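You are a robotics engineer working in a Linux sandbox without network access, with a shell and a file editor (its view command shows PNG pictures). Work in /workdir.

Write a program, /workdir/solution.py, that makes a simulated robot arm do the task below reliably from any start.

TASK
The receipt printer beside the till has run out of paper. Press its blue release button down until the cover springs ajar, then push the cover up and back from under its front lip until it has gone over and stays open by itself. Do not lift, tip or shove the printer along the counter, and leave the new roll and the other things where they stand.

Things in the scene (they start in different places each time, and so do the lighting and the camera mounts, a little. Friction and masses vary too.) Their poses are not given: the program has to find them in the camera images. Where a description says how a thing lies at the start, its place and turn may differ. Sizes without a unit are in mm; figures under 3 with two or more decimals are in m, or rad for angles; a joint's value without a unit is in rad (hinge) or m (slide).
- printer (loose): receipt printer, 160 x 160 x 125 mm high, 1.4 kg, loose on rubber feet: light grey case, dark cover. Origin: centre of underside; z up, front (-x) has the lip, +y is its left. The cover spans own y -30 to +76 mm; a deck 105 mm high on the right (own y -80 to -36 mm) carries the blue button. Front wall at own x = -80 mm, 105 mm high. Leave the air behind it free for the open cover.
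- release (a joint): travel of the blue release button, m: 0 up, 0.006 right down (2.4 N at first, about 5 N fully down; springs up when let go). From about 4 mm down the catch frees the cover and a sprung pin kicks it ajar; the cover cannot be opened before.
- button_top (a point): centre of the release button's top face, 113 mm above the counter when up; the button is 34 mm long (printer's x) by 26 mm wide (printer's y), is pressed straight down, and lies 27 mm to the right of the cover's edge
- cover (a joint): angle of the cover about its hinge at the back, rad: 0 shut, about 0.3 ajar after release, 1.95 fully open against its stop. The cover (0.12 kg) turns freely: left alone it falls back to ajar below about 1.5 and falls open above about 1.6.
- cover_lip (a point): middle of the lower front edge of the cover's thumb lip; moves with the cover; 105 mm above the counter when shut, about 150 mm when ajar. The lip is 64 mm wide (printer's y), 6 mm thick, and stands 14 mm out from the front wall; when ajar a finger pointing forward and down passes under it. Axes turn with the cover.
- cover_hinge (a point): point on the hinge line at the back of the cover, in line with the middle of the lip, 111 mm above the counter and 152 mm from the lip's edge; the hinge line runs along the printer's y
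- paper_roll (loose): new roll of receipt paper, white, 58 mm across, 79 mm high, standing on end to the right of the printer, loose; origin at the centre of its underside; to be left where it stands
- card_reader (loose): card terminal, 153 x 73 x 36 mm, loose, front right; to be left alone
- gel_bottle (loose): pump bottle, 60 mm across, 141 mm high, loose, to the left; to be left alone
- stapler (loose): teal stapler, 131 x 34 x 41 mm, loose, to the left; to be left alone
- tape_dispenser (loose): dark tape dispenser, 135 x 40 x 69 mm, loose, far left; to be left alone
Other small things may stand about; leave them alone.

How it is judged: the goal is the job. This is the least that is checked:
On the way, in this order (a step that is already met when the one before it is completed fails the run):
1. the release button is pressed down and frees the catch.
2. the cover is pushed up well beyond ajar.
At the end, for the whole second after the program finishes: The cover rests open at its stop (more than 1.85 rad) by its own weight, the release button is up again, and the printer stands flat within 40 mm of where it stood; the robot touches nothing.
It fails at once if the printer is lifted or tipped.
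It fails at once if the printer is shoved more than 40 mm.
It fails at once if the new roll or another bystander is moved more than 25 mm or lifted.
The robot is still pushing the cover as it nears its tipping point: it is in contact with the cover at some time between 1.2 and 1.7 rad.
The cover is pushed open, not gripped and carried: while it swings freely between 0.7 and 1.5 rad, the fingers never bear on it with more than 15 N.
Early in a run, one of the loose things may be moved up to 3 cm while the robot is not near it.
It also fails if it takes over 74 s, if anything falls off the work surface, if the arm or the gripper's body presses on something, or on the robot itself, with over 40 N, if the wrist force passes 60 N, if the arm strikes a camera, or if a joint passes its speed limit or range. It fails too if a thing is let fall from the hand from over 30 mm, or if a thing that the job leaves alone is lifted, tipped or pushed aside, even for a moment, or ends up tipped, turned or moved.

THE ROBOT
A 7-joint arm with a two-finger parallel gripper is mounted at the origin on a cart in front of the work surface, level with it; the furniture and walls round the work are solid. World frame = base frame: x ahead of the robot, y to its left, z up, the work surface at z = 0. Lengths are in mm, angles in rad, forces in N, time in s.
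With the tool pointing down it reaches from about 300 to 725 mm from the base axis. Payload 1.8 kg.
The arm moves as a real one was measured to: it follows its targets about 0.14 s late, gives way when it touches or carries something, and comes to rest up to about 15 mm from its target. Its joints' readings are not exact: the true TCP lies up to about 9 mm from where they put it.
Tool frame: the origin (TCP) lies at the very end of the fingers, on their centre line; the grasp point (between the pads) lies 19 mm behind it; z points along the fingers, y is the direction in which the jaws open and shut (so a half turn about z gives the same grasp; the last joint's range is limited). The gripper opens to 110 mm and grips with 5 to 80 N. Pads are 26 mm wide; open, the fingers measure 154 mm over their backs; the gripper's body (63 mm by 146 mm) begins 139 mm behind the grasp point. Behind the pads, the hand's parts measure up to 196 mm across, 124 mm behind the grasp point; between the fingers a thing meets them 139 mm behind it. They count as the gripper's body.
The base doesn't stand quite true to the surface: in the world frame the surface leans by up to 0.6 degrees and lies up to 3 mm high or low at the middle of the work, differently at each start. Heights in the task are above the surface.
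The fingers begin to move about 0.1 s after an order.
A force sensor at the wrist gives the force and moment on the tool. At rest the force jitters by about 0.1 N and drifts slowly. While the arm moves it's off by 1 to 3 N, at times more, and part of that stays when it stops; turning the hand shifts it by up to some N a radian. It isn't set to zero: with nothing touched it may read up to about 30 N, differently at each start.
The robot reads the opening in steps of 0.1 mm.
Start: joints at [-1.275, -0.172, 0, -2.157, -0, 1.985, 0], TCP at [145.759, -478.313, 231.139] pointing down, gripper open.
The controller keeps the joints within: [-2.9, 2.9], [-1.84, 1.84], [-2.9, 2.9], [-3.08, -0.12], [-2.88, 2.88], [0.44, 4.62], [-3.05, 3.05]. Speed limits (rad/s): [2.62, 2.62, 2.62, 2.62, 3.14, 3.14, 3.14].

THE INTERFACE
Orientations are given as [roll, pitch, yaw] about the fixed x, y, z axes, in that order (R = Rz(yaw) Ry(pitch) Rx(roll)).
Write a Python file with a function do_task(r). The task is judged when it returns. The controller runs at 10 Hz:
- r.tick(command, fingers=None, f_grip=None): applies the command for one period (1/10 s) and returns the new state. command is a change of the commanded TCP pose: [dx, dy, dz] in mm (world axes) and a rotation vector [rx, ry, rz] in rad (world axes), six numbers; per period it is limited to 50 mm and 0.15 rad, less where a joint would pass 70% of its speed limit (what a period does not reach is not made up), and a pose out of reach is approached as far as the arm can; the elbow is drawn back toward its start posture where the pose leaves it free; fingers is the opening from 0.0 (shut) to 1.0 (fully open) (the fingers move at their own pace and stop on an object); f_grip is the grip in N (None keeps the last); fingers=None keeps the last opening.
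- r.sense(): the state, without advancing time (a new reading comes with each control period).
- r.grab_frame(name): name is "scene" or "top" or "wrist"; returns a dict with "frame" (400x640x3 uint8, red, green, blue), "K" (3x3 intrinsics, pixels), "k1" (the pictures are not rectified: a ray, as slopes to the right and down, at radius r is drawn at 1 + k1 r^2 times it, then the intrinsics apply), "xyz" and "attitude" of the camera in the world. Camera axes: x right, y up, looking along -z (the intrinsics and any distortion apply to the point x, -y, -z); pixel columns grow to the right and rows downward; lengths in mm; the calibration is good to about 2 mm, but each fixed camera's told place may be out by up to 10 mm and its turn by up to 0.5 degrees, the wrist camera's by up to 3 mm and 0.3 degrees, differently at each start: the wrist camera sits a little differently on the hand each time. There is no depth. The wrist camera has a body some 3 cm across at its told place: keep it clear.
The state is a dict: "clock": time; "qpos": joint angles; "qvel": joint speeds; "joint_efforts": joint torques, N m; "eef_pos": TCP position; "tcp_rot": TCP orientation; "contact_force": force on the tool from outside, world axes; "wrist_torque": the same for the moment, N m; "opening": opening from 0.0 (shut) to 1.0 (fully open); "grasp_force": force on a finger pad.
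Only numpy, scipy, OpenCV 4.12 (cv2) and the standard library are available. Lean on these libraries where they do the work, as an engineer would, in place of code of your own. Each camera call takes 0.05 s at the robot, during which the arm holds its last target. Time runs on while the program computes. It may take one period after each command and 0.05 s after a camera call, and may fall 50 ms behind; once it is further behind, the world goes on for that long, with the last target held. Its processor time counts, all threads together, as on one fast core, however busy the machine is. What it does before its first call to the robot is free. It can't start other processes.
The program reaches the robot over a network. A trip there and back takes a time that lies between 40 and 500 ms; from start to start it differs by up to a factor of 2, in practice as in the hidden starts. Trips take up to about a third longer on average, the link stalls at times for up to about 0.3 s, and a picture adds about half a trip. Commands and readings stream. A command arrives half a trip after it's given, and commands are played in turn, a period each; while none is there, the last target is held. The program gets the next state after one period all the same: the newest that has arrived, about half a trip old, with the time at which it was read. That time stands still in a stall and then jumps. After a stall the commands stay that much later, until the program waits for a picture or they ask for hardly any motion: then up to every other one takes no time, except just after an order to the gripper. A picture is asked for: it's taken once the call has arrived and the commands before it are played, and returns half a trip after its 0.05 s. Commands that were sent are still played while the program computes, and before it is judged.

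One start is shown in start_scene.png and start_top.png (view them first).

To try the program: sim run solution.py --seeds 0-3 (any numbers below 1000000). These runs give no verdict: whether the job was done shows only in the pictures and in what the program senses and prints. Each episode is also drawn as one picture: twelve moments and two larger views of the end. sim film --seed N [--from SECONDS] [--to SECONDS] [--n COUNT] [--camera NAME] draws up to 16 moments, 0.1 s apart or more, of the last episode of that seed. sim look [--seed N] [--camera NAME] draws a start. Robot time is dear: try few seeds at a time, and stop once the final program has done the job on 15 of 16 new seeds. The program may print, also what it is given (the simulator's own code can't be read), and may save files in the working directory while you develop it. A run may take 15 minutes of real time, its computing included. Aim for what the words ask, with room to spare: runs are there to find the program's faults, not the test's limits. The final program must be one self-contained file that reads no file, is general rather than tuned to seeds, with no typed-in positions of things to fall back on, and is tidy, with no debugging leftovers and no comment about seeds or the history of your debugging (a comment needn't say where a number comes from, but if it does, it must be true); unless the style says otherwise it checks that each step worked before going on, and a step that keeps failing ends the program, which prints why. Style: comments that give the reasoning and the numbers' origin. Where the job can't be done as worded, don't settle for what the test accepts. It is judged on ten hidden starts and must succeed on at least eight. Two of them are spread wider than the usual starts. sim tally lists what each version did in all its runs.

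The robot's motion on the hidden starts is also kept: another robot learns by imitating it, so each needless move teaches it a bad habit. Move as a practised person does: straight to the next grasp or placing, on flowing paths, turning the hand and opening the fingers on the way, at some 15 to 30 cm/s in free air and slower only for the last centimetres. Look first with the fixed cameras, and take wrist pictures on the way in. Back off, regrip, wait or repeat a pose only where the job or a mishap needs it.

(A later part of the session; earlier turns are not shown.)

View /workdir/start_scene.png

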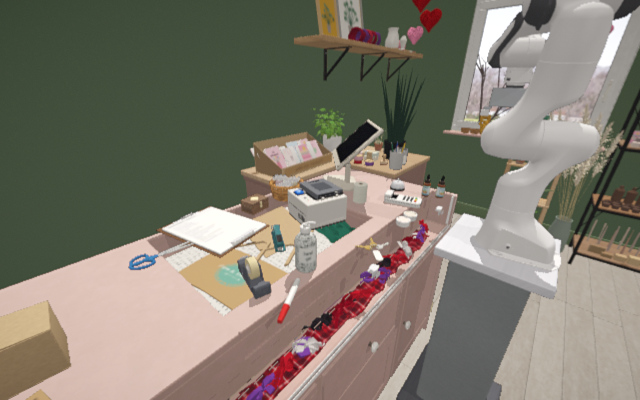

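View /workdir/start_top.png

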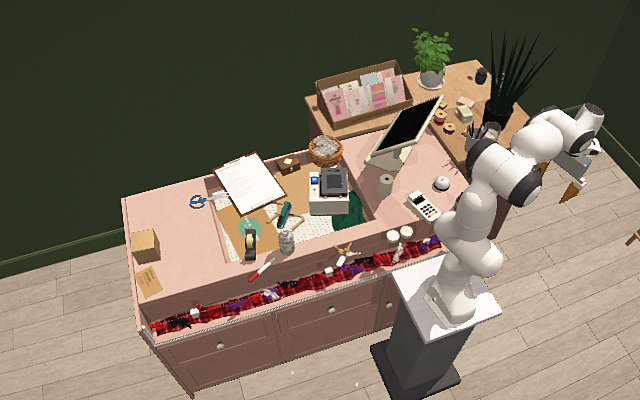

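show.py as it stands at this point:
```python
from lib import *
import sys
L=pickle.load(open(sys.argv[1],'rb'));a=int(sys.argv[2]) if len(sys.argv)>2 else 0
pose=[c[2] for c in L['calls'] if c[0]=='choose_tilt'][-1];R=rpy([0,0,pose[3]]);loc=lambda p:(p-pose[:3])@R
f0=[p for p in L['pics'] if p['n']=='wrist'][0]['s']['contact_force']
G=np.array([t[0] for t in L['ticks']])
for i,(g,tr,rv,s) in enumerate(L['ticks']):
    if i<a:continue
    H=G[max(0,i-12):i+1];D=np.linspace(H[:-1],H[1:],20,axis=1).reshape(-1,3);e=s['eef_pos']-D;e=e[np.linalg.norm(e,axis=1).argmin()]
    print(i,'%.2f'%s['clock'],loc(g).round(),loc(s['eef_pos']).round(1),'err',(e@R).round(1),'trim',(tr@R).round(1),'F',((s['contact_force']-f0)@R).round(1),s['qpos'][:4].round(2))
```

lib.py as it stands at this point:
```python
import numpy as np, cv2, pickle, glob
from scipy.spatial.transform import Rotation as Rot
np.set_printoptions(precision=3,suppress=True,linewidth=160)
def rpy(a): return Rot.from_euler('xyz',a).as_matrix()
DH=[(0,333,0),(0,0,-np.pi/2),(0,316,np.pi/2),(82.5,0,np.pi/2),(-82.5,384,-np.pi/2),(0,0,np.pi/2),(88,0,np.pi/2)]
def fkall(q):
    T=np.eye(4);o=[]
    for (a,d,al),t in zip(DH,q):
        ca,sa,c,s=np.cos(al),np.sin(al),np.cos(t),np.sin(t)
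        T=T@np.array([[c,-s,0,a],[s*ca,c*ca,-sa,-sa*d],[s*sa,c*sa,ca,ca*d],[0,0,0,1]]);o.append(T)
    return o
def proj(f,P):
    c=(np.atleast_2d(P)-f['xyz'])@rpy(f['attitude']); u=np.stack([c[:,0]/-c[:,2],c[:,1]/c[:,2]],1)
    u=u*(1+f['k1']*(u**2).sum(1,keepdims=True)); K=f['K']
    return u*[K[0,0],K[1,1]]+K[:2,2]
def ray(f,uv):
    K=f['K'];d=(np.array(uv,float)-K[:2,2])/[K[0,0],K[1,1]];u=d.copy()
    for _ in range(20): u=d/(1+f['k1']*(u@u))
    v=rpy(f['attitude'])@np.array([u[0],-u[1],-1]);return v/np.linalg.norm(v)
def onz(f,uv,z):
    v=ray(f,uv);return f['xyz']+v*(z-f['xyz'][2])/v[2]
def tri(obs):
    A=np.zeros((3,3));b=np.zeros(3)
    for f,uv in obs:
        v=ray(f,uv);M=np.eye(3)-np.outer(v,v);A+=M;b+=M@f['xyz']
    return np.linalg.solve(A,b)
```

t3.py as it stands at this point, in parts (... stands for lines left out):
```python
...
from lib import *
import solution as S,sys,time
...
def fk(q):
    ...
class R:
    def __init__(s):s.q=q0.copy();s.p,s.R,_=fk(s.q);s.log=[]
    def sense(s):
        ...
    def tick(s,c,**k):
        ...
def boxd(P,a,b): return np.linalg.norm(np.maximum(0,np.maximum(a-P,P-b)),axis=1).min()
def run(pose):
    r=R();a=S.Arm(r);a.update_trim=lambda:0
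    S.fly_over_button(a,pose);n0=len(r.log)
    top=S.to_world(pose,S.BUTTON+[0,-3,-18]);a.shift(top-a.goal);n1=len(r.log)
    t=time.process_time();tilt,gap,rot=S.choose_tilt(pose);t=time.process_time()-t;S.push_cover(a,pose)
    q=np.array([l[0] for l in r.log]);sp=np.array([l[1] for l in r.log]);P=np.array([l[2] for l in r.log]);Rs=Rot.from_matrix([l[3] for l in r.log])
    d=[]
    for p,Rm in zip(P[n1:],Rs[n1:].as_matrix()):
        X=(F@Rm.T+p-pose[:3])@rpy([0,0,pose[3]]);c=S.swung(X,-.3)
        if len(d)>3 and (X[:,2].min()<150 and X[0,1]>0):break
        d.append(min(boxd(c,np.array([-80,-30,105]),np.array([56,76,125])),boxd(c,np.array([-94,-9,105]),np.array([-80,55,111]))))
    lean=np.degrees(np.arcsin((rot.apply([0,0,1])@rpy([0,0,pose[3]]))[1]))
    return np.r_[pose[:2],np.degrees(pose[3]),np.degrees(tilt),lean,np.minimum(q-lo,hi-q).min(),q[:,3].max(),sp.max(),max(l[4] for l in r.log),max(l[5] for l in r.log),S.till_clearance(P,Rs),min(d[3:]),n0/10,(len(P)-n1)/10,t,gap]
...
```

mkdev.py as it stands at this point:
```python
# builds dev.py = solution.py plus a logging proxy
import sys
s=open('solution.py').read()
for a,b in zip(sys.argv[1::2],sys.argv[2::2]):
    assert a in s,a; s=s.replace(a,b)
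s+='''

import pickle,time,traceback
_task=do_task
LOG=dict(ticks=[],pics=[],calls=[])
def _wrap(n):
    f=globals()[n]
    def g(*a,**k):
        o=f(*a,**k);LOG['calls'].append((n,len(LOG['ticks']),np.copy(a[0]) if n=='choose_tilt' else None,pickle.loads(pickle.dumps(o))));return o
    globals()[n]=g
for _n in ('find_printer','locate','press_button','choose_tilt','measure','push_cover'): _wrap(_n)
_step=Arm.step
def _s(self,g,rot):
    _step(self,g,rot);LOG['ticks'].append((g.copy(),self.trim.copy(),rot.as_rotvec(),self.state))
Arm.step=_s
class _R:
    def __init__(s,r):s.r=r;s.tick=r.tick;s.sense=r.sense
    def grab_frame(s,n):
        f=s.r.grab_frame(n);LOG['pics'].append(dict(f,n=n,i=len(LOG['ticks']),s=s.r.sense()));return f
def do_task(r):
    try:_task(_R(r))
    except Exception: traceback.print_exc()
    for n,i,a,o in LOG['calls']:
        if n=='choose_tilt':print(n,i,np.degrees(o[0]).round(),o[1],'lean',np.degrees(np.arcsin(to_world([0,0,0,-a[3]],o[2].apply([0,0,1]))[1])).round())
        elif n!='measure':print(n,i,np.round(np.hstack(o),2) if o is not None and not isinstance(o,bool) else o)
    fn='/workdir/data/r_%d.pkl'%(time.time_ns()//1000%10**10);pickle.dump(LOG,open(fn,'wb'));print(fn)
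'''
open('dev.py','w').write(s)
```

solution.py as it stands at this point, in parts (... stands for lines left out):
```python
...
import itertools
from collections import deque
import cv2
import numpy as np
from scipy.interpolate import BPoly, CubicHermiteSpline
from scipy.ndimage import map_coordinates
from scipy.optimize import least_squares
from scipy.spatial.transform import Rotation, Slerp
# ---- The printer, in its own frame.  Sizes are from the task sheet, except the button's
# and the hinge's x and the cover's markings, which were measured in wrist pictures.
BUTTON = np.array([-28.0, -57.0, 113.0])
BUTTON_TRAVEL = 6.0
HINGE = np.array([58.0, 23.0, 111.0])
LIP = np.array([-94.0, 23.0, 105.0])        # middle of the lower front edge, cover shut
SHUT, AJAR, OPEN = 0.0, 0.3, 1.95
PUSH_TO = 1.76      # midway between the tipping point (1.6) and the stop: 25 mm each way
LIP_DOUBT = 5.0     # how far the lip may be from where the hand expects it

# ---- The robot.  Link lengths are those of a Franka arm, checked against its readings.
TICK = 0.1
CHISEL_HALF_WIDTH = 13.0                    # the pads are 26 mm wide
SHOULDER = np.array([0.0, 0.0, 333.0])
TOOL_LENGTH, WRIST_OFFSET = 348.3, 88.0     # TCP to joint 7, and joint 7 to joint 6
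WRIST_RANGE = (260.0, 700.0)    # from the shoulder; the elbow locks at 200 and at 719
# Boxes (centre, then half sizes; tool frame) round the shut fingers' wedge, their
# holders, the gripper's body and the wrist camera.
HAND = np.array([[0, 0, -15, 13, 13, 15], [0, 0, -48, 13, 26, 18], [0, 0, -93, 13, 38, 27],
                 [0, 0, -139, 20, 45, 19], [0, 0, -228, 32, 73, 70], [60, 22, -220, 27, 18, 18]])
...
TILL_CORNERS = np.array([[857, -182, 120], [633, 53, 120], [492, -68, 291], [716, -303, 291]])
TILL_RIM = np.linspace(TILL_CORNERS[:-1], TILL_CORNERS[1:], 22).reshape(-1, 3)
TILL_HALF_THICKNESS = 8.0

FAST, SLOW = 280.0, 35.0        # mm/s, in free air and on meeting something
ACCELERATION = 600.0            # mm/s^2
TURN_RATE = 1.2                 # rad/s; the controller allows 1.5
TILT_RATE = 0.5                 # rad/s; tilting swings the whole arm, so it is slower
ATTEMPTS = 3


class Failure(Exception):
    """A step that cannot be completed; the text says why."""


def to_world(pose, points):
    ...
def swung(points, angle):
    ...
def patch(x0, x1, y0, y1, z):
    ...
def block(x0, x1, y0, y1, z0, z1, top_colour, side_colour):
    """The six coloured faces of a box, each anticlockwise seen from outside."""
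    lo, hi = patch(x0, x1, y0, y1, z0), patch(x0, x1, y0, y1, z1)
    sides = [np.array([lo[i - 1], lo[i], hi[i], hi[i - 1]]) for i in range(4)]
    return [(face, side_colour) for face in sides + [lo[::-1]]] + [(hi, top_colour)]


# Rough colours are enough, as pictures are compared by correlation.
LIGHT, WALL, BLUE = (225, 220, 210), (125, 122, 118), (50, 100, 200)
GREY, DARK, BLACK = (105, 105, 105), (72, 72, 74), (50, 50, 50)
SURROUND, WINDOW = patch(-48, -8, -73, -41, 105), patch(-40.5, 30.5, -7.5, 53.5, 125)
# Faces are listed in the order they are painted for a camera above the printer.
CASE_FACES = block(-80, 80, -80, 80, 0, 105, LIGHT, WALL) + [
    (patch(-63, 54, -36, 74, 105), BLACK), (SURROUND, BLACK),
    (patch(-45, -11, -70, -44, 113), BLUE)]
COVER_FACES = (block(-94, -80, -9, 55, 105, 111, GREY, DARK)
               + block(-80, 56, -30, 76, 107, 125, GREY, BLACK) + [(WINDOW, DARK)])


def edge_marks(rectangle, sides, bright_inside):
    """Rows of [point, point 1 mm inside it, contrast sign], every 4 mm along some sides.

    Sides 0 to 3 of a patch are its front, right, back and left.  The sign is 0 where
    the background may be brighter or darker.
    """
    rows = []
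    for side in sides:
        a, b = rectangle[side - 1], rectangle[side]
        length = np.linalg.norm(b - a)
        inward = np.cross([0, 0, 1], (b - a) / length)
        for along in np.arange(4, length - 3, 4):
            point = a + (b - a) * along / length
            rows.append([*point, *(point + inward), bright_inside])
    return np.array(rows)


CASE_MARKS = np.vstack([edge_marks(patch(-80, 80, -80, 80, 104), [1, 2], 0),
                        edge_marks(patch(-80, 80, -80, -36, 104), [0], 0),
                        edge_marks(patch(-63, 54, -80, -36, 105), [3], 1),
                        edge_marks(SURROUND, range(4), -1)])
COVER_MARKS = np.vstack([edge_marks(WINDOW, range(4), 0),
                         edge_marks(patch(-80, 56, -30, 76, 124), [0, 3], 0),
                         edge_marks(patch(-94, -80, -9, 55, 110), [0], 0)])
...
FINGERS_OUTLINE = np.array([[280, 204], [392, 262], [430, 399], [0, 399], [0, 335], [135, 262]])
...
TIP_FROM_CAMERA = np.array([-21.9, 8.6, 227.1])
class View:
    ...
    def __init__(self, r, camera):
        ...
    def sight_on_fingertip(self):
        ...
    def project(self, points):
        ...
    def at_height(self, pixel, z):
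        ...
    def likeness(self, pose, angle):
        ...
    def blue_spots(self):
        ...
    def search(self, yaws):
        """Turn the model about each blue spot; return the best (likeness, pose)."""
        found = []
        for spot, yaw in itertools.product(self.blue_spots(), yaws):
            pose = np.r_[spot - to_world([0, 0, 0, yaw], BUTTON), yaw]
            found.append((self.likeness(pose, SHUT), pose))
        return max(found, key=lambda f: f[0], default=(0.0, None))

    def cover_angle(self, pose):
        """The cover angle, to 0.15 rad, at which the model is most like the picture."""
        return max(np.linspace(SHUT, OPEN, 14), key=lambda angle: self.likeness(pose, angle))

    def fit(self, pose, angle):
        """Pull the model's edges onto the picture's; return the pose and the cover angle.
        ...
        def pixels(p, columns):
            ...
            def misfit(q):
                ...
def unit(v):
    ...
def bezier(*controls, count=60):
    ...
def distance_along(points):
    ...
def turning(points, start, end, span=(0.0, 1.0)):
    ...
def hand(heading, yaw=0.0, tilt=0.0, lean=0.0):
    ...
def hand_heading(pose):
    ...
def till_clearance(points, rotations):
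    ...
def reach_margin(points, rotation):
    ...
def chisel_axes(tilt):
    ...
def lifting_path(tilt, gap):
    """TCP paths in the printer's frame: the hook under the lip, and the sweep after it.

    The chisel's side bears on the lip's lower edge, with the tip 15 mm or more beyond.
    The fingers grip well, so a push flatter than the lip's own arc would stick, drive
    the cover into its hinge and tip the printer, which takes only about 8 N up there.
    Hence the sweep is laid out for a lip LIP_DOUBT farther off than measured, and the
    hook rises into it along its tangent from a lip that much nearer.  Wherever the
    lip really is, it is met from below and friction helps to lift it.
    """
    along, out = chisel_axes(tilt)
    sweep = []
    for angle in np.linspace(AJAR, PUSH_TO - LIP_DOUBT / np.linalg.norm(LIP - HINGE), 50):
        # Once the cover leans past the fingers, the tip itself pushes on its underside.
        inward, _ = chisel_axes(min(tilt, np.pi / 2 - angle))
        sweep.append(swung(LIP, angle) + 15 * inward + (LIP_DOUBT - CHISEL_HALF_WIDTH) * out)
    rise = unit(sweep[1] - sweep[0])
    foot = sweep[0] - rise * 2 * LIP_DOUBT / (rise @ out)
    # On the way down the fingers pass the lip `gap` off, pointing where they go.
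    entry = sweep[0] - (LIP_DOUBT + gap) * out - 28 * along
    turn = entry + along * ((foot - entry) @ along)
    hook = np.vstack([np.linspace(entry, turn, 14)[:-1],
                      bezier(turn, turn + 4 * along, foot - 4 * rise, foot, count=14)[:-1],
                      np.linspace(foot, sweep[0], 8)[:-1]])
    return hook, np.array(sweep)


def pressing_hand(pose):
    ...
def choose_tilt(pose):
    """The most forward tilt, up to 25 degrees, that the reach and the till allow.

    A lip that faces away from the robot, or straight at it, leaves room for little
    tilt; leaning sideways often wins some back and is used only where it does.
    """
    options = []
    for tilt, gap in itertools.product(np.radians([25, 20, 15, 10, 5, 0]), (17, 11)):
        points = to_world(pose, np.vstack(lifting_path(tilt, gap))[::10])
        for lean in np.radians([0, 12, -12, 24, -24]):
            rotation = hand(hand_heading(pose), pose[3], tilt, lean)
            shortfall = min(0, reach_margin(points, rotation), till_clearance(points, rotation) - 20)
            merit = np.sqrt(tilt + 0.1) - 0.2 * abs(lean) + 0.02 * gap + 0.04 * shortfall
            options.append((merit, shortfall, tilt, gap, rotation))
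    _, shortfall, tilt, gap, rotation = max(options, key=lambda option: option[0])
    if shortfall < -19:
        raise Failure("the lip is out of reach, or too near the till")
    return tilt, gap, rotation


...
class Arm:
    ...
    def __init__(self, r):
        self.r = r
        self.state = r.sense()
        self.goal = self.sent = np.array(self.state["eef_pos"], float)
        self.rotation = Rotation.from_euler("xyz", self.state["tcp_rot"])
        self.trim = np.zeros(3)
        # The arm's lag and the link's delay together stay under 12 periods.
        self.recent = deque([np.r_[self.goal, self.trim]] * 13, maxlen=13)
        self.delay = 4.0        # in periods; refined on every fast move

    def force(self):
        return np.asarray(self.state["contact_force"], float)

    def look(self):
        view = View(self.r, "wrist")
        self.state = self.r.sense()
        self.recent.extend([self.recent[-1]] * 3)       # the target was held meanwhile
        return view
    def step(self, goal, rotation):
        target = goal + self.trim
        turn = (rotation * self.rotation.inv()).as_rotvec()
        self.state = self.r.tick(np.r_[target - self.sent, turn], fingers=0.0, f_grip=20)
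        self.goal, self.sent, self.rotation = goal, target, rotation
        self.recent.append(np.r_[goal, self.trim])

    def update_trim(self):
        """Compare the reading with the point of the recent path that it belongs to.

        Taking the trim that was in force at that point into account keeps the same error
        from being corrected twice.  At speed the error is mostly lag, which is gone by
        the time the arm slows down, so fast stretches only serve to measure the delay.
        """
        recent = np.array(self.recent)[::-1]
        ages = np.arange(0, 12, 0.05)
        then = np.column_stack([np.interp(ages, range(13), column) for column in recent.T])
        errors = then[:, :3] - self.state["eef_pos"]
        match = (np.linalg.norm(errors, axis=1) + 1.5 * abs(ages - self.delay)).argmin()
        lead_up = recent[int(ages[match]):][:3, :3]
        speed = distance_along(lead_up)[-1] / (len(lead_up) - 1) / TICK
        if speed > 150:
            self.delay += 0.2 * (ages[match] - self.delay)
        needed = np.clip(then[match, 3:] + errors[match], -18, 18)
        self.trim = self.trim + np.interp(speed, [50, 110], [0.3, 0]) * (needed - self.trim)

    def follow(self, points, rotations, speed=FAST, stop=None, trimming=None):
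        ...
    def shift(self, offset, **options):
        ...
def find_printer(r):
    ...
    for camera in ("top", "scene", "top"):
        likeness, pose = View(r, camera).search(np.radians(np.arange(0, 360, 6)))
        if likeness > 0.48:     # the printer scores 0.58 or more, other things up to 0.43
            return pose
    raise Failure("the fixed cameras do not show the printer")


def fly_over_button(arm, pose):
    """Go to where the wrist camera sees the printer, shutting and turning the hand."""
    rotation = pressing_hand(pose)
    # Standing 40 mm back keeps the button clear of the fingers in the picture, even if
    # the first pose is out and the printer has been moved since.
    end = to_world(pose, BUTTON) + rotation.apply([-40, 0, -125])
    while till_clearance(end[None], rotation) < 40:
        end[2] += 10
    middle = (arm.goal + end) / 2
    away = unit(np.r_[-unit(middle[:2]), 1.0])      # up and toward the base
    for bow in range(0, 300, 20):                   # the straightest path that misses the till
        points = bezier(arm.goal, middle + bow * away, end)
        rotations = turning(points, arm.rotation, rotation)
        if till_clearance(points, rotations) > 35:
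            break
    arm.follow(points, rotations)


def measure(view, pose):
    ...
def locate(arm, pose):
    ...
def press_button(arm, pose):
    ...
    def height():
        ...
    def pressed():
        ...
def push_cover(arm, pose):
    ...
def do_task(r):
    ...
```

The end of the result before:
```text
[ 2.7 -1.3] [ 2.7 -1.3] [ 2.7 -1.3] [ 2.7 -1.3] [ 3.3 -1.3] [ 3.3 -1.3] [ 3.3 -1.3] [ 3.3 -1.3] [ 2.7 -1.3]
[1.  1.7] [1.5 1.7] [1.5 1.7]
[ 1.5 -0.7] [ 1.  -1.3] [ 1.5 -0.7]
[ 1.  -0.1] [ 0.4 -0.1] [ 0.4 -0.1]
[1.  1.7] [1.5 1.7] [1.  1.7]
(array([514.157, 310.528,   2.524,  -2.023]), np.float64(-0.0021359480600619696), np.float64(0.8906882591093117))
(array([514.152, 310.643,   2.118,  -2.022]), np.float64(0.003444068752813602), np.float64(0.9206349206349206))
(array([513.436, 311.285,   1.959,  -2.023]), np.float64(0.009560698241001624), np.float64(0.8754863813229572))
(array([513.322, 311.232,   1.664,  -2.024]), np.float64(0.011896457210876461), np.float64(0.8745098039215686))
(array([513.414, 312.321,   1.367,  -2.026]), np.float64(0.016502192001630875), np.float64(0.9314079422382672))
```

```bash
cd /workdir; python3 - <<'E'
s=open('solution.py').read()
def between(a,b,new):
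    global s
    i=s.index(a);j=s.index(b,i) if b else len(s);s=s[:i]+new+s[j:]
def rep(a,b):
    global s
    assert a in s,a;s=s.replace(a,b)
rep('''LIP_DOUBT = 5.0     # how far the lip may be from where the hand expects it
''','''# How much sooner or later than planned the fingers may meet the lip.  The camera is good
# to about 2 mm; the rest is the arm's friction, which makes it trail by 3 to 7 mm.
SOONER, LATER = 3.0, 8.0
''')
rep('''Hence the sweep is laid out for a lip LIP_DOUBT farther off than measured, and the
    hook rises into it along its tangent from a lip that much nearer.  Wherever the
    lip really is, it is met from below and friction helps to lift it.''','''Hence the sweep is laid out for the latest meeting with the lip, and the hook rises
    into it along its tangent from the soonest.  Wherever the lip really is, it is met
    from below and friction helps to lift it.''')
rep("PUSH_TO - LIP_DOUBT /","PUSH_TO - LATER /");rep("(LIP_DOUBT - CHISEL","(LATER - CHISEL")
rep("rise * 2 * LIP_DOUBT /","rise * (SOONER + LATER) /");rep("(LIP_DOUBT + gap)","(LATER + gap)")
rep("[0.3, 0]) * (needed","[0.4, 0]) * (needed")
rep("ATTEMPTS = 3","ATTEMPTS = 4                    # each takes about 10 s of the 74 allowed")
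rep('''        self.trim = np.zeros(3)
''','''        self.trim = np.zeros(3)
        self.unloaded = np.array(self.state["contact_force"], float)
        self.gripper_order = {"fingers": 0.0, "f_grip": 20}     # goes with the first step
''')
rep('''    def force(self):
        return np.asarray(self.state["contact_force"], float)
''','''    def zero_force(self):
        self.unloaded = np.array(self.state["contact_force"], float)

    def force(self):
        return self.state["contact_force"] - self.unloaded
''')
rep('''        self.unloaded = np.array(self.state["contact_force"], float)
        self.gripper''','''        self.zero_force()
        self.gripper''')
rep('''fingers=0.0, f_grip=20)
''','''**self.gripper_order)
        self.gripper_order = {}
''')
rep("    if shortfall < -19:","    if shortfall < -27:     # the whole margin is used up, and more")
between("def fly_over_button",None,'''def fly_over_button(arm, pose, height):
    """Go to where the wrist camera sees the printer, shutting and turning the hand."""
    rotation = pressing_hand(pose)
    # Standing 40 mm back keeps the button clear of the fingers in the picture, even if
    # the first pose is out and the printer has been moved since.
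    end = to_world(pose, BUTTON) + rotation.apply([-40, 0, -height])
    while till_clearance(end[None], rotation) < 40:
        end[2] += 10
    middle = (arm.goal + end) / 2
    away = unit(np.r_[-unit(middle[:2]), 1.0])      # up and toward the base
    wanted = min(35, till_clearance(arm.goal[None], arm.rotation) - 2)
    for bow in range(0, 300, 20):                   # the straightest path that misses the till
        points = bezier(arm.goal, middle + bow * away, end)
        rotations = turning(points, arm.rotation, rotation)
        if till_clearance(points, rotations) > wanted:
            break
    arm.follow(points, rotations)


def measure(view, pose):
    """Fit the model from several cover angles; return (pose, angle), or None."""
    fits = [view.fit(pose, angle) for angle in (SHUT, 0.6 * AJAR, AJAR)]
    pose, angle, share = max(fits, key=lambda fit: fit[2])
    return (pose, angle) if share > 0.5 else None       # good fits reach 0.65 to 0.95


def locate(arm, pose):
    """The printer's pose and its cover's angle from a wrist picture, or None."""
    view = arm.look()
    arm.zero_force()        # the hand is at rest in free air, turned as it will work
    if arm.state["opening"] > 0.05:
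        raise Failure("the fingers did not shut")
    for turns in (np.arange(-15, 16, 3), np.arange(0, 360, 4)):
        likeness, guess = view.search(pose[3] + np.radians(turns))
        seen = measure(view, guess) if likeness > 0.4 else None
        if seen:
            return seen
    return None


def press_button(arm, pose):
    """Press until the cover is seen ajar; return the printer's pose then, or None."""
    # Aiming 3 mm outboard leaves the springing cover some 9 mm beside the fingers.
    top = to_world(pose, BUTTON + [0, -3, 0])
    # The arm gives about 1.4 mm a newton, so the target has to go well below the button.
    points = np.vstack([bezier(arm.goal, [*top[:2], arm.goal[2] - 35], top + 60 * UP, top + 25 * UP),
                        np.linspace(top + 24 * UP, top - 32 * UP, 28)])
    speed = np.interp(points[:, 2] - top[2], [8, 70], [SLOW, 200])
    free_air = deque([0.0], maxlen=5)

    def height():
        return arm.state["eef_pos"][2] - top[2]

    def pressed():
        push = arm.force()[2]
        if height() > 7:        # not there yet: track the sensor's drift, mind collisions
            free_air.append(push)
            return push > 10
        # The button bottoms at 5 N; commands already on their way then add 5 to 10 N.
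        return push - np.median(free_air) > 4.5

    arm.follow(points, turning(points, arm.rotation, pressing_hand(pose), (0, 0.6)),
               speed, stop=pressed, trimming=lambda: height() > 7)
    for last_try in (False, True):
        seen = measure(arm.look(), pose)
        # The cover may still be bouncing on its pin, but shut it reads under 0.05.
        if seen and seen[1] > 0.12:
            pose = seen[0]
            if abs(height() + BUTTON_TRAVEL) < 10:      # touch gives height better than sight
                pose[2] = arm.state["eef_pos"][2] - (BUTTON[2] - BUTTON_TRAVEL)
            return pose
        if last_try or arm.force()[2] > 20:
            break
        arm.shift(-6 * UP, speed=SLOW, trimming=lambda: False)
    arm.shift(60 * UP)
    return None


def push_cover(arm, pose):
    """Loop over to the lip, hook under it and sweep; return whether it stays open."""
    tilt, gap, rotation = choose_tilt(pose)
    along, out = (to_world([0, 0, 0, pose[3]], axis) for axis in chisel_axes(tilt))
    hook, sweep = (to_world(pose, part) for part in lifting_path(tilt, gap))
    # The loop leaves the button straight up and clears the cover's corner, 166 mm high.
    crest = [*arm.goal[:2], max(arm.goal[2] - 30, pose[2] + 215)]
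    loop = bezier(arm.goal, crest, hook[0] - 55 * along, hook[0])[:-1]
    points = np.vstack([loop, hook, sweep])
    # At 180 mm/s the cover has too little momentum to run ahead of the fingers.
    speed = np.r_[np.full(len(loop), 220), np.linspace(90, SLOW, len(hook)),
                  np.interp(np.linspace(0, 1, len(sweep)), [0, 0.3], [SLOW, 180])]
    run = distance_along(points)
    rotations = turning(points, arm.rotation, rotation, run[[12, len(loop)]] / run[-1])
    loads = deque([0.0], maxlen=2)

    def jammed():
        # The cover takes under 3 N and the moving sensor is out by as much again.
        # Near the button, the readings still hold the press.
        if np.linalg.norm(arm.state["eef_pos"] - to_world(pose, BUTTON)) > 30:
            loads.append(np.linalg.norm(arm.force()))
        return min(loads) > 8

    swept = arm.follow(points, rotations, speed, stop=jammed)
    arm.shift(-25 * out - 30 * along if swept else -80 * along, speed=200)
    return arm.look().cover_angle(pose) > 1.6       # past that, it falls to its stop


def open_printer(r):
    arm = Arm(r)
    pose = find_printer(r)
    height = 125
    for _ in range(ATTEMPTS):
        fly_over_button(arm, pose, height)
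        seen = locate(arm, pose)
        if seen is None:
            trouble = "the wrist camera does not show the printer"
            height += 60        # see more next time
        else:
            pose, angle = seen
            ajar = pose if angle > AJAR / 2 else press_button(arm, pose)
            if ajar is None:
                trouble = "the cover did not spring ajar"
            elif push_cover(arm, ajar):
                return
            else:
                trouble = "the cover did not stay open"
        print(f"Attempt failed: {trouble}.")
    raise Failure(f"{trouble} after {ATTEMPTS} attempts")


def do_task(r):
    try:
        open_printer(r)
        print("The printer's cover stands open.")
    except Failure as why:
        print(f"Stopped: {why}.")
''')
rep("TICK = 0.1\n","TICK = 0.1\nUP = np.array([0.0, 0.0, 1.0])\n")
open('solution.py','w').write(s)
t=open('t3.py').read()
t=t.replace("S.fly_over_button(a,pose)","a.look=lambda:type('V',(),{'cover_angle':lambda s,p:2})();S.fly_over_button(a,pose,125)")
open('t3.py','w').write(t)
t=open('mkdev.py').read()
t=t.replace("elif n!='measure':print(n,i,np.round(np.hstack(o),2) if o is not None and not isinstance(o,bool) else o)","elif n!='measure':print(n,i,np.round(np.hstack(o),2).tolist() if isinstance(o,(tuple,np.ndarray)) else o)")
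open('mkdev.py','w').write(t)
E
OMP_NUM_THREADS=1 python3 t3.py | tail -3
python3 mkdev.py "PUSH_TO = 1.76 " "PUSH_TO = 1.2 " "        print(f\"Attempt failed: {trouble}.\")" "        print(trouble);globals()['PUSH_TO']=1.76" "[25, 20, 15, 10, 5, 0]" "[0]"; sim run dev.py --seeds 65
```

```text
[451.04  91.67   0.     5.   -24.     0.19  -2.16   0.25   0.     0.05   3.01   8.5    2.7    5.     0.02  11.  ]
[607.13 365.93 354.    25.    24.     0.63  -0.81   0.71   0.     0.12 164.3   13.93   3.9    5.5    0.05  17.  ]
(array([ 5., 10., 15., 20., 25.]), array([ 3,  4,  8,  8, 67])) (array([-24., -12.,   0.,  12.,  24.]), array([ 2, 13, 56, 12,  7]))
seed 65: ran (21.04 s, 0.27 s of it while the program computed)
  peaks (forces smoothed over 0.04 s; joint_speed as a share of its limit): {'wrist_N': 16.22, 'joint_speed': 0.28}
  printed:
    the cover did not stay open
    The printer's cover stands open.
    find_printer 0 [498.13, 292.28, -0.0, 3.67]
    locate 36 [505.58, 295.56, 0.83, 3.67, 0.02]
    press_button 58 [503.96, 295.14, 2.66, 3.67]
    choose_tilt 58 0.0 17 lean 0.0
    push_cover 111 False
    locate 120 [505.34, 295.91, 1.76, 3.67, 0.31]
    choose_tilt 120 0.0 17 lean 0.0
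    push_cover 177 True
    /workdir/data/r_1915347528.pkl
seed 65 drawn, picture: /workdir/pics/film_8_65.png
1 run
```

```bash
cd /workdir; python3 show.py data/r_1915347528.pkl 72 | sed -n '1,32p;70,100p' | cut -c1-135; cat > t7.py <<'E'
from lib import *
import solution as S
class R:
    def __init__(s,f):s.f=f
    def grab_frame(s,n):return s.f
for fn in sorted(glob.glob('data/r_*')):
    L=pickle.load(open(fn,'rb'));poses=[c[2] for c in L['calls'] if c[0]=='choose_tilt']
    for pose,c in zip(poses,[c for c in L['calls'] if c[0]=='push_cover']):
        f=[p for p in L['pics'] if p['i']==c[1]][0];v=S.View(R(f),'wrist')
        print(fn[-8:],np.array([v.likeness(pose,a) for a in np.linspace(0,1.95,14)]).round(2))
E
python3 t7.py
```

View /workdir/pics/film_8_65.png

```text
72 8.35 [-117.   24.  149.] [-106.    25.7  180.5] err [ 6.8  5.8 -1.2] trim [-0.2 -0.1  3.3] F [-0.6  2.2  0.4] [ 0.44  0.46  0.08 -1.
73 8.43 [-117.   24.  141.] [-109.1   27.9  169.5] err [ 7.3  4.7 -0.7] trim [-0.2 -0.1  3.3] F [0.7 0.1 0.4] [ 0.44  0.48  0.07 -1.44]
74 8.55 [-117.   24.  133.] [-112.2   28.3  154.2] err [ 5.   4.3 -0.1] trim [-0.2 -0.1  3.3] F [ 1.2 -0.2 -0.8] [ 0.44  0.51  0.07 -1.
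75 8.65 [-117.   24.  125.] [-114.2   27.8  146.3] err [ 3.   3.9 -0. ] trim [-0.9 -0.8  3.4] F [1.1 0.2 0.4] [ 0.44  0.52  0.07 -1.44]
76 8.74 [-117.   24.  117.] [-116.    27.5  141. ] err [ 1.2  3.5 -0.1] trim [-1.3 -1.3  3.6] F [1.  0.8 0.5] [ 0.44  0.53  0.07 -1.44]
77 8.84 [-117.   24.  110.] [-117.4   27.3  135.3] err [-0.2  3.3  0.2] trim [-1.4 -1.7  3.7] F [2.  0.2 0.9] [ 0.44  0.54  0.07 -1.44]
78 8.93 [-117.   24.  103.] [-118.1   27.1  130.2] err [-0.9  3.1 -0. ] trim [-1.1 -2.1  3.5] F [1.  0.9 0.1] [ 0.44  0.54  0.07 -1.45]
79 9.03 [-117.   24.   97.] [-118.6   26.8  122.8] err [-1.4  2.8 -0.2] trim [-0.8 -2.4  3.4] F [0.8 0.9 0.6] [ 0.44  0.55  0.07 -1.45]
80 9.12 [-114.   24.   94.] [-118.7   26.6  116.7] err [-1.5  2.6  0.1] trim [-0.5 -2.7  3.3] F [0.7 1.2 0.4] [ 0.44  0.56  0.07 -1.46]
81 9.25 [-109.   24.   93.] [-118.6   26.2  106.8] err [-1.4  2.3  0. ] trim [-0.4 -3.   3.2] F [0.9 1.3 0.1] [ 0.44  0.56  0.07 -1.47]
82 9.34 [-104.   24.   95.] [-118.2   25.9  100.7] err [-1.   1.9 -0.2] trim [-0.2 -3.3  3.1] F [ 0.8  0.8 -0.8] [ 0.45  0.57  0.07 -1.
83 9.45 [-102.   24.   99.] [-116.6   25.4   95. ] err [-0.6  1.4 -0.6] trim [-0.1 -3.6  3. ] F [1.1 0.8 0.3] [ 0.45  0.57  0.06 -1.5 ]
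84 9.55 [-101.   24.  103.] [-115.    24.8   90.9] err [-0.7  0.9 -2.8] trim [ 0.  -3.7  3.2] F [ 1.6  0.2 -0.3] [ 0.45  0.57  0.06 -1.
85 9.65 [-100.   24.  107.] [-112.7   24.5   89.4] err [-0.2  0.5 -4.2] trim [ 0.2 -3.7  4.4] F [ 1.5  0.6 -0.4] [ 0.45  0.56  0.06 -1.
86 9.75 [-99.  24. 111.] [-111.    24.3   91.8] err [ 0.   0.4 -1.7] trim [ 0.6 -3.5  5.5] F [ 1.6  1.  -0.5] [ 0.45  0.56  0.06 -1.53]
87 9.85 [-98.  24. 115.] [-110.9   24.3   97. ] err [0.1 0.3 3.5] trim [ 0.4 -3.4  5.3] F [ 1.5  1.8 -0.8] [ 0.45  0.54  0.06 -1.53]
88 9.94 [-97.  24. 119.] [-111.    24.3  102.8] err [ 6.2  0.4 -0. ] trim [ 0.4 -3.4  3. ] F [1.1 1.8 0.6] [ 0.46  0.53  0.05 -1.54]
89 10.04 [-96.  24. 123.] [-110.1   24.5  108.8] err [7.1 0.5 0.2] trim [ 4.2 -3.7  3.5] F [0.1 1.5 0.9] [ 0.46  0.52  0.05 -1.54]
90 10.15 [-95.  24. 126.] [-108.8   24.7  114. ] err [-9.8  0.9  2.6] trim [ 7.  -3.9  4.6] F [0.6 0.4 1.2] [ 0.46  0.51  0.05 -1.54]
91 10.25 [-94.  24. 129.] [-107.3   24.8  116.8] err [-9.1  1.   2.4] trim [ 8.6 -4.1  5. ] F [1.  0.3 0.4] [ 0.46  0.5   0.05 -1.55]
92 10.33 [-93.  24. 133.] [-105.1   24.7  118.7] err [-7.5  0.9  2.1] trim [ 9.3 -4.2  4.9] F [-0.3  0.6 -0.3] [ 0.46  0.49  0.05 -1.56
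93 10.45 [-92.  24. 136.] [-101.2   24.4  122.2] err [-4.9  0.6  1.3] trim [ 9.5 -4.3  4.6] F [1.1 1.  0.4] [ 0.46  0.48  0.05 -1.57]
94 10.54 [-91.  24. 140.] [-99.8  24.4 126.3] err [-4.6  0.6  1.2] trim [ 9.8 -4.3  4.6] F [-0.2  0.8  0.3] [ 0.46  0.47  0.05 -1.58]
95 10.64 [-89.  24. 146.] [-98.5  24.4 130.6] err [-4.5  0.6  1.2] trim [10.9 -4.4  5. ] F [-0.5  1.1  0.1] [ 0.46  0.46  0.05 -1.59]
96 10.75 [-86.  24. 154.] [-97.2  24.4 134.7] err [-4.3  0.6  1.2] trim [12.2 -4.6  5.4] F [-0.9  0.9 -0.2] [ 0.46  0.45  0.04 -1.59]
97 10.83 [-81.  24. 166.] [-96.   24.4 137.8] err [-4.   0.6  1.1] trim [13.  -4.7  5.3] F [-0.4  0.9  0.6] [ 0.46  0.44  0.04 -1.59]
98 10.95 [-72.  24. 181.] [-93.6  24.4 143.6] err [-3.4  0.6  1. ] trim [13.4 -4.8  5.1] F [-1.1  0.9  0.1] [ 0.46  0.43  0.04 -1.6 ]
99 11.06 [-61.  23. 195.] [-89.8  24.3 152. ] err [-2.5  0.6  0.8] trim [13.6 -4.8  4.9] F [-0.8  0.8 -0.6] [ 0.47  0.41  0.04 -1.6 ]
100 11.13 [-49.  23. 208.] [-85.5  24.3 159.9] err [-1.7  0.6  0.8] trim [13.8 -4.9  4.8] F [-0.7  1.  -0.5] [ 0.47  0.39  0.04 -1.61]
101 11.25 [-36.  23. 219.] [-76.1  24.2 175.6] err [-0.8  0.5  0.3] trim [13.8 -4.9  4.8] F [ 0.3  0.8 -1.4] [ 0.47  0.35  0.04 -1.62]
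102 11.35 [-23.  23. 227.] [-66.   23.9 191. ] err [-1.2  0.4  0.5] trim [13.8 -4.9  4.8] F [1.1 0.1 0.4] [ 0.47  0.31  0.04 -1.64]
103 11.45 [-16.  23. 232.] [-54.2  23.7 206.1] err [-1.8  0.3  1.6] trim [13.8 -4.9  4.8] F [ 0.6  1.3 -0.7] [ 0.47  0.27  0.04 -1.67]
141 15.87 [-110.   23.   93.] [-117.1   23.8  106.4] err [1.9 0.8 0.1] trim [ 0.8 -4.3  3.7] F [ 1.2 -0.1  0.8] [ 0.51  0.56 -0.01 -1.4
142 15.97 [-105.   23.   96.] [-117.2   23.8  100.1] err [ 1.8  0.8 -0. ] trim [ 0.5 -4.4  3.7] F [1.4 0.8 0.6] [ 0.51  0.57 -0.01 -1.4
143 16.05 [-104.   23.  100.] [-116.2   23.8   96. ] err [0.7 0.8 1.3] trim [ 0.2 -4.6  3.6] F [1.  0.4 0.8] [ 0.51  0.57 -0.01 -1.5 ]
144 16.18 [-103.   23.  104.] [-114.4   23.7   91.4] err [-0.1  0.7 -2. ] trim [ 0.1 -4.7  3.3] F [1.  1.  0.1] [ 0.51  0.57 -0.01 -1.5
145 16.27 [-102.   23.  108.] [-112.9   23.6   90.6] err [-0.1  0.6 -2.9] trim [ 0.7 -4.8  4.2] F [ 1.2  1.  -0.2] [ 0.51  0.56 -0.01 -
146 16.35 [-101.   23.  112.] [-112.    23.6   92.2] err [ 0.   0.6 -1.3] trim [ 1.1 -4.8  5.2] F [1.4 0.6 0.2] [ 0.51  0.56 -0.01 -1.5
147 16.48 [-100.   23.  115.] [-112.2   23.6   98.2] err [0.1 0.6 4.7] trim [ 1.1 -4.9  5.1] F [2.  0.4 0.5] [ 0.51  0.54 -0.01 -1.53]
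148 16.57 [-99.  23. 119.] [-112.3   23.6  103.4] err [ 6.7  0.6 -0.1] trim [ 2.5 -4.9  2.9] F [1.4 0.7 1.1] [ 0.51  0.53 -0.01 -1.53]
149 16.65 [-98.  23. 123.] [-111.5   23.6  107.5] err [7.4 0.6 0.1] trim [ 5.4 -5.1  3.5] F [0.6 0.5 0.4] [ 0.51  0.53 -0.01 -1.53]
150 16.77 [-97.  23. 126.] [-109.8   23.6  113.4] err [-9.   0.6  2.5] trim [ 7.6 -5.2  4.3] F [0.9 0.6 0.5] [ 0.51  0.51 -0.01 -1.54]
151 16.88 [-96.  23. 130.] [-108.    23.5  116.4] err [-8.   0.5  2.3] trim [ 8.8 -5.3  4.5] F [0.8 0.6 0.3] [ 0.51  0.5  -0.01 -1.55]
152 16.97 [-95.  23. 133.] [-105.4   23.5  118.7] err [-6.3  0.5  1.7] trim [ 9.4 -5.3  4.5] F [1.7 0.8 0.4] [ 0.51  0.49 -0.01 -1.56]
153 17.07 [-94.  23. 136.] [-102.1   23.4  122.1] err [-4.1  0.4  1.1] trim [ 9.6 -5.4  4.3] F [0.8 0.8 0.5] [ 0.51  0.48 -0.01 -1.57]
154 17.18 [-93.  23. 140.] [-100.    23.3  126.5] err [-3.3  0.3  0.9] trim [ 9.8 -5.4  4.3] F [0.2 0.8 0.1] [ 0.51  0.47 -0.01 -1.58]
155 17.28 [-91.  23. 145.] [-98.9  23.3 130.5] err [-3.4  0.3  1. ] trim [10.6 -5.5  4.6] F [-0.1  0.6 -0.1] [ 0.51  0.46 -0.01 -1.58]
156 17.38 [-89.  23. 151.] [-97.9  23.3 133.8] err [-3.2  0.3  0.9] trim [11.4 -5.5  4.6] F [-0.7  1.1 -0.1] [ 0.51  0.45 -0.01 -1.58]
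157 17.48 [-86.  23. 158.] [-96.6  23.3 137.4] err [-3.   0.3  0.8] trim [12.1 -5.6  4.7] F [-0.   1.4 -0.4] [ 0.51  0.44 -0.01 -1.59]
158 17.57 [-81.  23. 167.] [-94.9  23.2 141.7] err [-2.6  0.2  0.8] trim [12.5 -5.6  4.6] F [-0.2  1.2 -0.5] [ 0.51  0.44 -0.01 -1.59]
159 17.68 [-75.  23. 178.] [-92.3  23.2 147.8] err [-2.   0.2  0.9] trim [12.6 -5.6  4.5] F [ 0.1  1.  -0.4] [ 0.51  0.42 -0.01 -1.59]
160 17.77 [-66.  23. 191.] [-89.5  23.1 153.7] err [-1.5  0.1  0.7] trim [12.8 -5.6  4.3] F [ 0.4  0.8 -0.4] [ 0.51  0.41 -0.01 -1.6 ]
161 17.88 [-54.  23. 204.] [-84.5  23.  162.9] err [-0.9  0.   0.3] trim [12.9 -5.6  4.2] F [1.2 0.3 0.1] [ 0.51  0.39 -0.01 -1.6 ]
162 17.95 [-41.  23. 215.] [-80.1  22.9 170.5] err [-0.4 -0.1  0.3] trim [12.9 -5.6  4.2] F [-0.2  1.5 -0.7] [ 0.51  0.37 -0.01 -1.61]
163 18.07 [-27.  23. 226.] [-70.5  22.7 185.3] err [-0.2 -0.3  0.6] trim [12.9 -5.6  4.2] F [-0.   0.8 -0.1] [ 0.51  0.33 -0.01 -1.63]
164 18.18 [-11.  23. 234.] [-59.5  22.5 199.8] err [-0.9 -0.5  0.8] trim [12.9 -5.6  4.2] F [0.2 0.7 1.1] [ 0.51  0.29 -0.01 -1.66]
165 18.28 [  5.  23. 240.] [-47.2  22.2 213.1] err [-1.3 -0.8  1.9] trim [12.9 -5.6  4.2] F [-0.4  2.2  0.6] [ 0.51  0.24 -0.01 -1.69]
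166 18.38 [ 22.  23. 245.] [-33.2  21.8 225.1] err [-2.  -1.2  2.7] trim [12.9 -5.6  4.2] F [ 1.6  1.6 -0.3] [ 0.51  0.19 -0.01 -1.72]
167 18.46 [ 40.  23. 248.] [-21.7  21.5 232.6] err [-1.6 -1.5  3.5] trim [12.9 -5.6  4.2] F [0.7 1.3 0.4] [ 0.51  0.15 -0.01 -1.76]
168 18.57 [ 54.  23. 248.] [ -2.7  20.9 241.6] err [-1.1 -2.1  3.9] trim [12.9 -5.6  4.2] F [0.6 0.9 0.3] [ 0.51  0.09 -0.01 -1.81]
169 18.68 [ 63.  23. 248.] [ 15.8  20.3 247.1] err [-1.1 -2.7  3.5] trim [12.9 -5.6  4.2] F [0.6 0.4 0.5] [ 0.51  0.03 -0.01 -1.87]
170 18.78 [ 66.  23. 248.] [ 33.7  19.8 249.9] err [-0.6 -3.2  3.2] trim [12.9 -5.6  4.2] F [ 0.6  0.1 -0.3] [ 0.51 -0.02 -0.01 -1.93]
171 18.88 [ 64.  23. 249.] [ 50.6  19.3 251.1] err [ 0.2 -3.7  3.2] trim [12.9 -5.6  4.2] F [1.4 1.1 0.1] [ 0.51 -0.07 -0.01 -1.98]
4832.pkl [0.04 0.09 0.16 0.22 0.19 0.17 0.23 0.29 0.35 0.29 0.76 0.76 0.8  0.79]
6423.pkl [0.36 0.33 0.26 0.2  0.23 0.35 0.37 0.36 0.37 0.39 0.39 0.42 0.45 0.47]
0137.pkl [0.48 0.48 0.45 0.42 0.47 0.56 0.57 0.53 0.56 0.65 0.67 0.7  0.71 0.71]
7528.pkl [0.34 0.26 0.23 0.4  0.59 0.63 0.68 0.7  0.72 0.72 0.72 0.72 0.72 0.72]
7528.pkl [0.42 0.42 0.39 0.34 0.33 0.46 0.57 0.55 0.57 0.69 0.76 0.77 0.78 0.78]
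```

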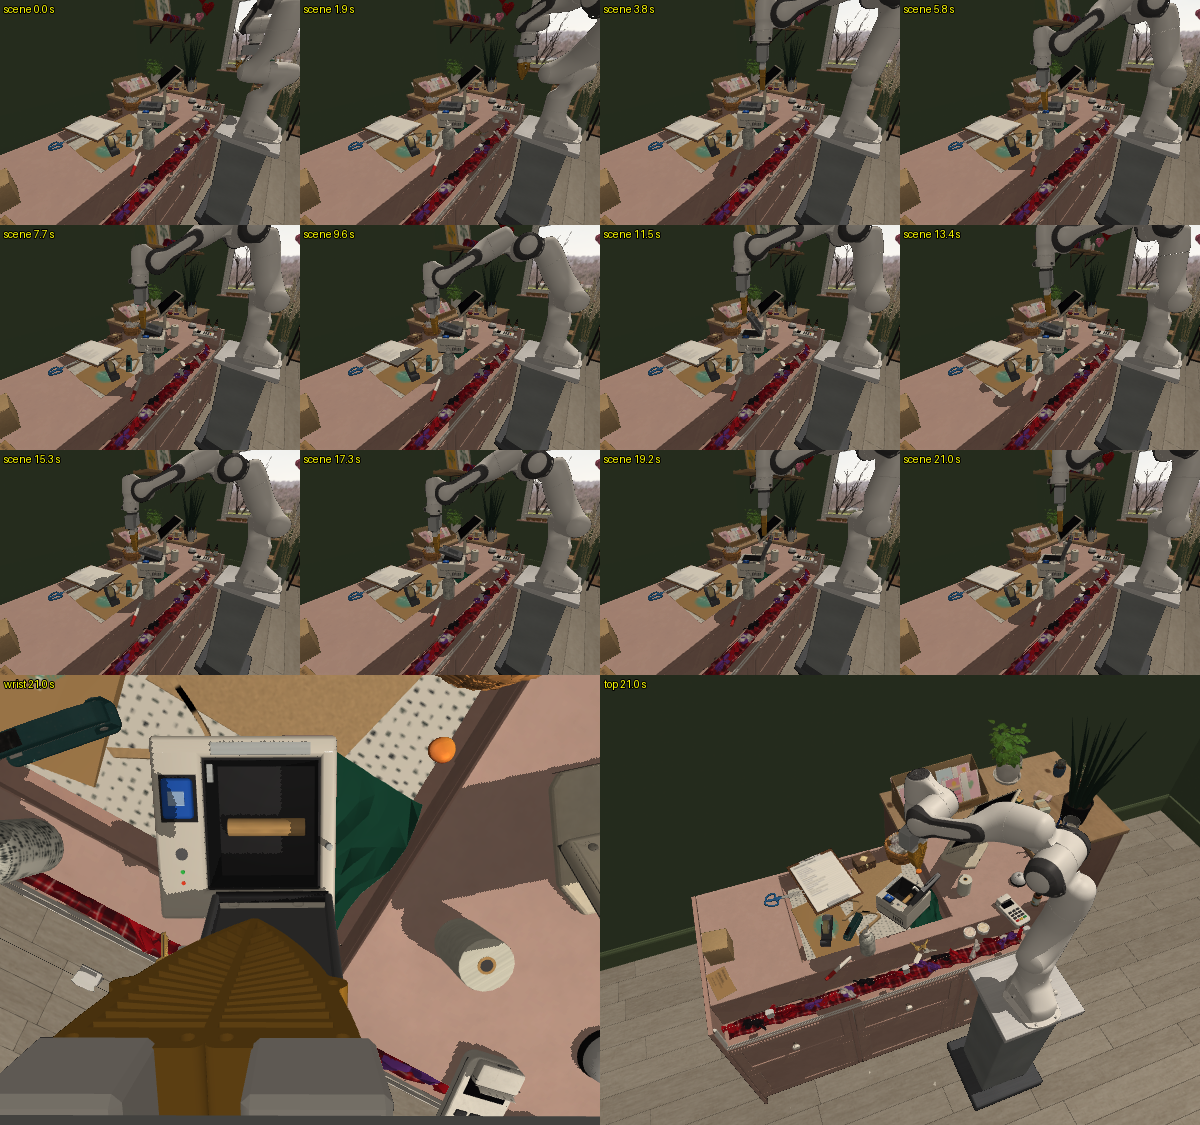

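```bash
cd /workdir; cat > m5.py <<'E'
from lib import *
import solution as S
class R:
    def __init__(s,f):s.f=f
    def grab_frame(s,n):return s.f
o=[]
for fn in sorted(glob.glob('data/r_*'))[1:]:
    L=pickle.load(open(fn,'rb'));pose=[c[2] for c in L['calls'] if c[0]=='choose_tilt'][-1];v=S.View(R(L['pics'][-1]),'wrist')
    x,y=np.meshgrid(np.arange(-100,100,.33),np.arange(100,-100,-.33));uv=v.project(S.to_world(pose,np.stack([x,y,0*x+103],-1))).astype(np.float32)
    m=cv2.remap(v.image[...,::-1].copy(),uv,None,1)
    for k in range(0,606,61):cv2.line(m,(k,0),(k,12),(0,0,255));cv2.line(m,(0,k),(12,k),(0,0,255))
    o.append(m)
cv2.imwrite('z.png',np.hstack(o))
E
python3 m5.py
```

View /workdir/z.png

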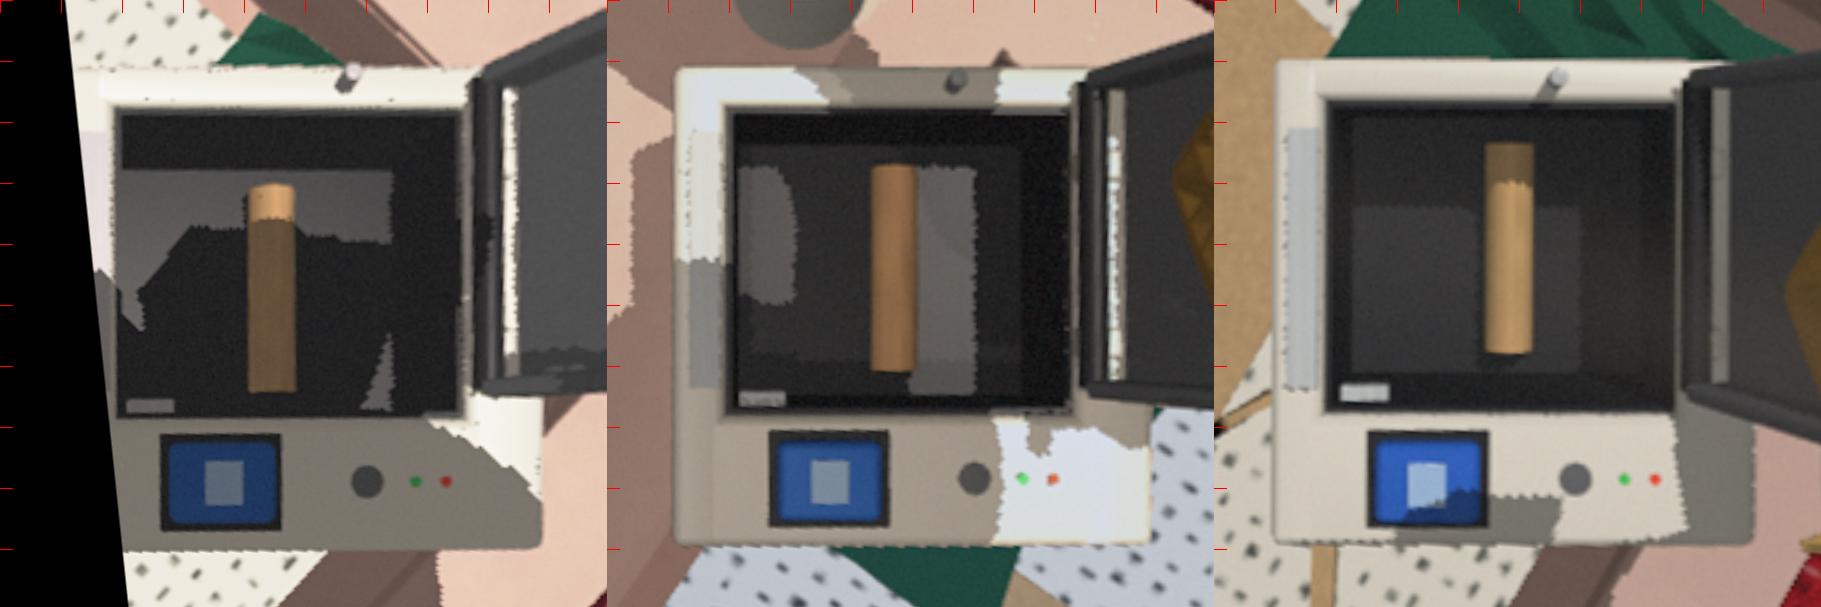

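```bash
cd /workdir; python3 - <<'E'
s=open('solution.py').read()
def rep(a,b):
    global s
    assert a in s,a;s=s.replace(a,b)
rep("(patch(-63, 54, -36, 74, 105), BLACK), (SURROUND, BLACK),\n    (patch","(BAY, BLACK), (SURROUND, BLACK), (patch")
rep("SURROUND, WINDOW = patch(-48, -8, -73, -41, 105), patch(-40.5, 30.5, -7.5, 53.5, 125)",
"""BAY = patch(-62, 53, -36, 65, 105)              # the paper bay's mouth
SURROUND = patch(-48, -8, -73, -41, 105)        # the black frame round the button
WINDOW = patch(-40.5, 30.5, -7.5, 53.5, 125)    # the smoked pane in the cover""")
rep("patch(-63, 54, -80, -36, 105), [3], 1)","BAY, [1], -1)")
i=s.index("    def cover_angle");j=s.index("    def fit(")
s=s[:i]+'''    def shows_open(self, pose):
        """Left alone, the cover can only be shut, ajar or open: is it most like the last?"""
        return self.likeness(pose, OPEN) > max(self.likeness(pose, SHUT), self.likeness(pose, AJAR))

'''+s[j:]
rep("    return arm.look().cover_angle(pose) > 1.6       # past that, it falls to its stop","    return arm.look().shows_open(pose)")
open('solution.py','w').write(s)
E
sed -i "s/'cover_angle'/'shows_open'/" t3.py
cat > t7.py <<'E'
from lib import *
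import solution as S,sys
class R:
    def __init__(s,f):s.f=f
    def grab_frame(s,n):return s.f
for fn in sorted(glob.glob('data/r_*'))[int(sys.argv[1]):]:
    L=pickle.load(open(fn,'rb'));pose=[c[2] for c in L['calls'] if c[0]=='choose_tilt'][-1]
    o=[]
    for f in L['pics']:
        if f['n']!='wrist':continue
        v=S.View(R(f),'wrist');o.append('%s %.2f'%(np.array([v.likeness(pose,a) for a in (0,.3,1.95)]).round(2),max(v.fit(pose,a)[2] for a in (0,.18,.3))))
    print(fn[-8:],*o,sep=' | ')
E
python3 t7.py 0; python3 mkdev.py; sim run dev.py --seeds 9; sim run dev.py --seeds 72;  sim run dev.py --seeds 74; sim run dev.py --seeds 41
```

```text
4832.pkl | [0.69 0.68 0.4 ] 0.91 | [0.83 0.87 0.39] 0.78 | [0.04 0.16 0.79] 0.62
6423.pkl | [0.48 0.45 0.21] 0.90 | [0.35 0.35 0.43] 0.74 | [0.36 0.26 0.63] 0.58
0137.pkl | [0.58 0.52 0.22] 0.92 | [0.56 0.54 0.45] 0.79 | [0.48 0.45 0.79] 0.69
7528.pkl | [0.84 0.78 0.33] 0.93 | [0.42 0.48 0.38] 0.83 | [0.34 0.21 0.84] 0.83 | [0.73 0.76 0.24] 0.96 | [0.42 0.39 0.85] 0.60
seed 9: ran (14.62 s, 0.24 s of it while the program computed)
  peaks (forces smoothed over 0.04 s; joint_speed as a share of its limit): {'wrist_N': 15.62, 'joint_speed': 0.35}
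  printed:
    The printer's cover stands open.
    find_printer 0 [532.25, 344.73, 0.0, 4.4]
    locate 37 [526.44, 347.51, 1.71, 4.39, 0.02]
    press_button 59 [524.98, 346.48, 3.05, 4.38]
    choose_tilt 59 20.0 17 lean 24.0
    push_cover 113 True
    /workdir/data/r_2008994846.pkl
seed 9 drawn, picture: /workdir/pics/film_9_9.png
1 run
seed 72: ran (13.87 s, 0.13 s of it while the program computed)
  peaks (forces smoothed over 0.04 s; joint_speed as a share of its limit): {'wrist_N': 14.24, 'joint_speed': 0.46}
  printed:
    The printer's cover stands open.
    find_printer 0 [542.19, 147.15, 0.0, 2.51]
    locate 34 [531.77, 155.05, 2.31, 2.57, 0.04]
    press_button 55 [530.63, 154.73, 3.78, 2.56]
    choose_tilt 55 20.0 11 lean 12.0
    push_cover 106 True
    /workdir/data/r_2042264389.pkl
seed 72 drawn, picture: /workdir/pics/film_10_72.png
1 run
seed 74: ran (13.77 s, 0.07 s of it while the program computed)
  peaks (forces smoothed over 0.04 s; joint_speed as a share of its limit): {'wrist_N': 16.27, 'joint_speed': 0.36}
  printed:
    The printer's cover stands open.
    find_printer 0 [505.54, 60.54, 0.0, 1.05]
    locate 30 [513.07, 84.95, 2.43, 1.05, 0.03]
    press_button 57 [511.64, 84.83, 8.65, 1.05]
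    choose_tilt 57 15.0 17 lean -12.0
    push_cover 110 True
    /workdir/data/r_2076146730.pkl
seed 74 drawn, picture: /workdir/pics/film_11_74.png
1 run
seed 41: ran (14.42 s, 0.05 s of it while the program computed)
  peaks (forces smoothed over 0.04 s; joint_speed as a share of its limit): {'wrist_N': 16.47, 'joint_speed': 0.42}
  printed:
    The printer's cover stands open.
    find_printer 0 [491.65, 355.4, 0.0, 4.82]
    locate 39 [508.07, 357.24, 5.21, 4.85, 0.02]
    press_button 61 [507.91, 356.95, 5.03, 4.85]
    choose_tilt 61 25.0 17 lean 12.0
    push_cover 113 True
    /workdir/data/r_2100776211.pkl
seed 41 drawn, picture: /workdir/pics/film_12_41.png
1 run
```

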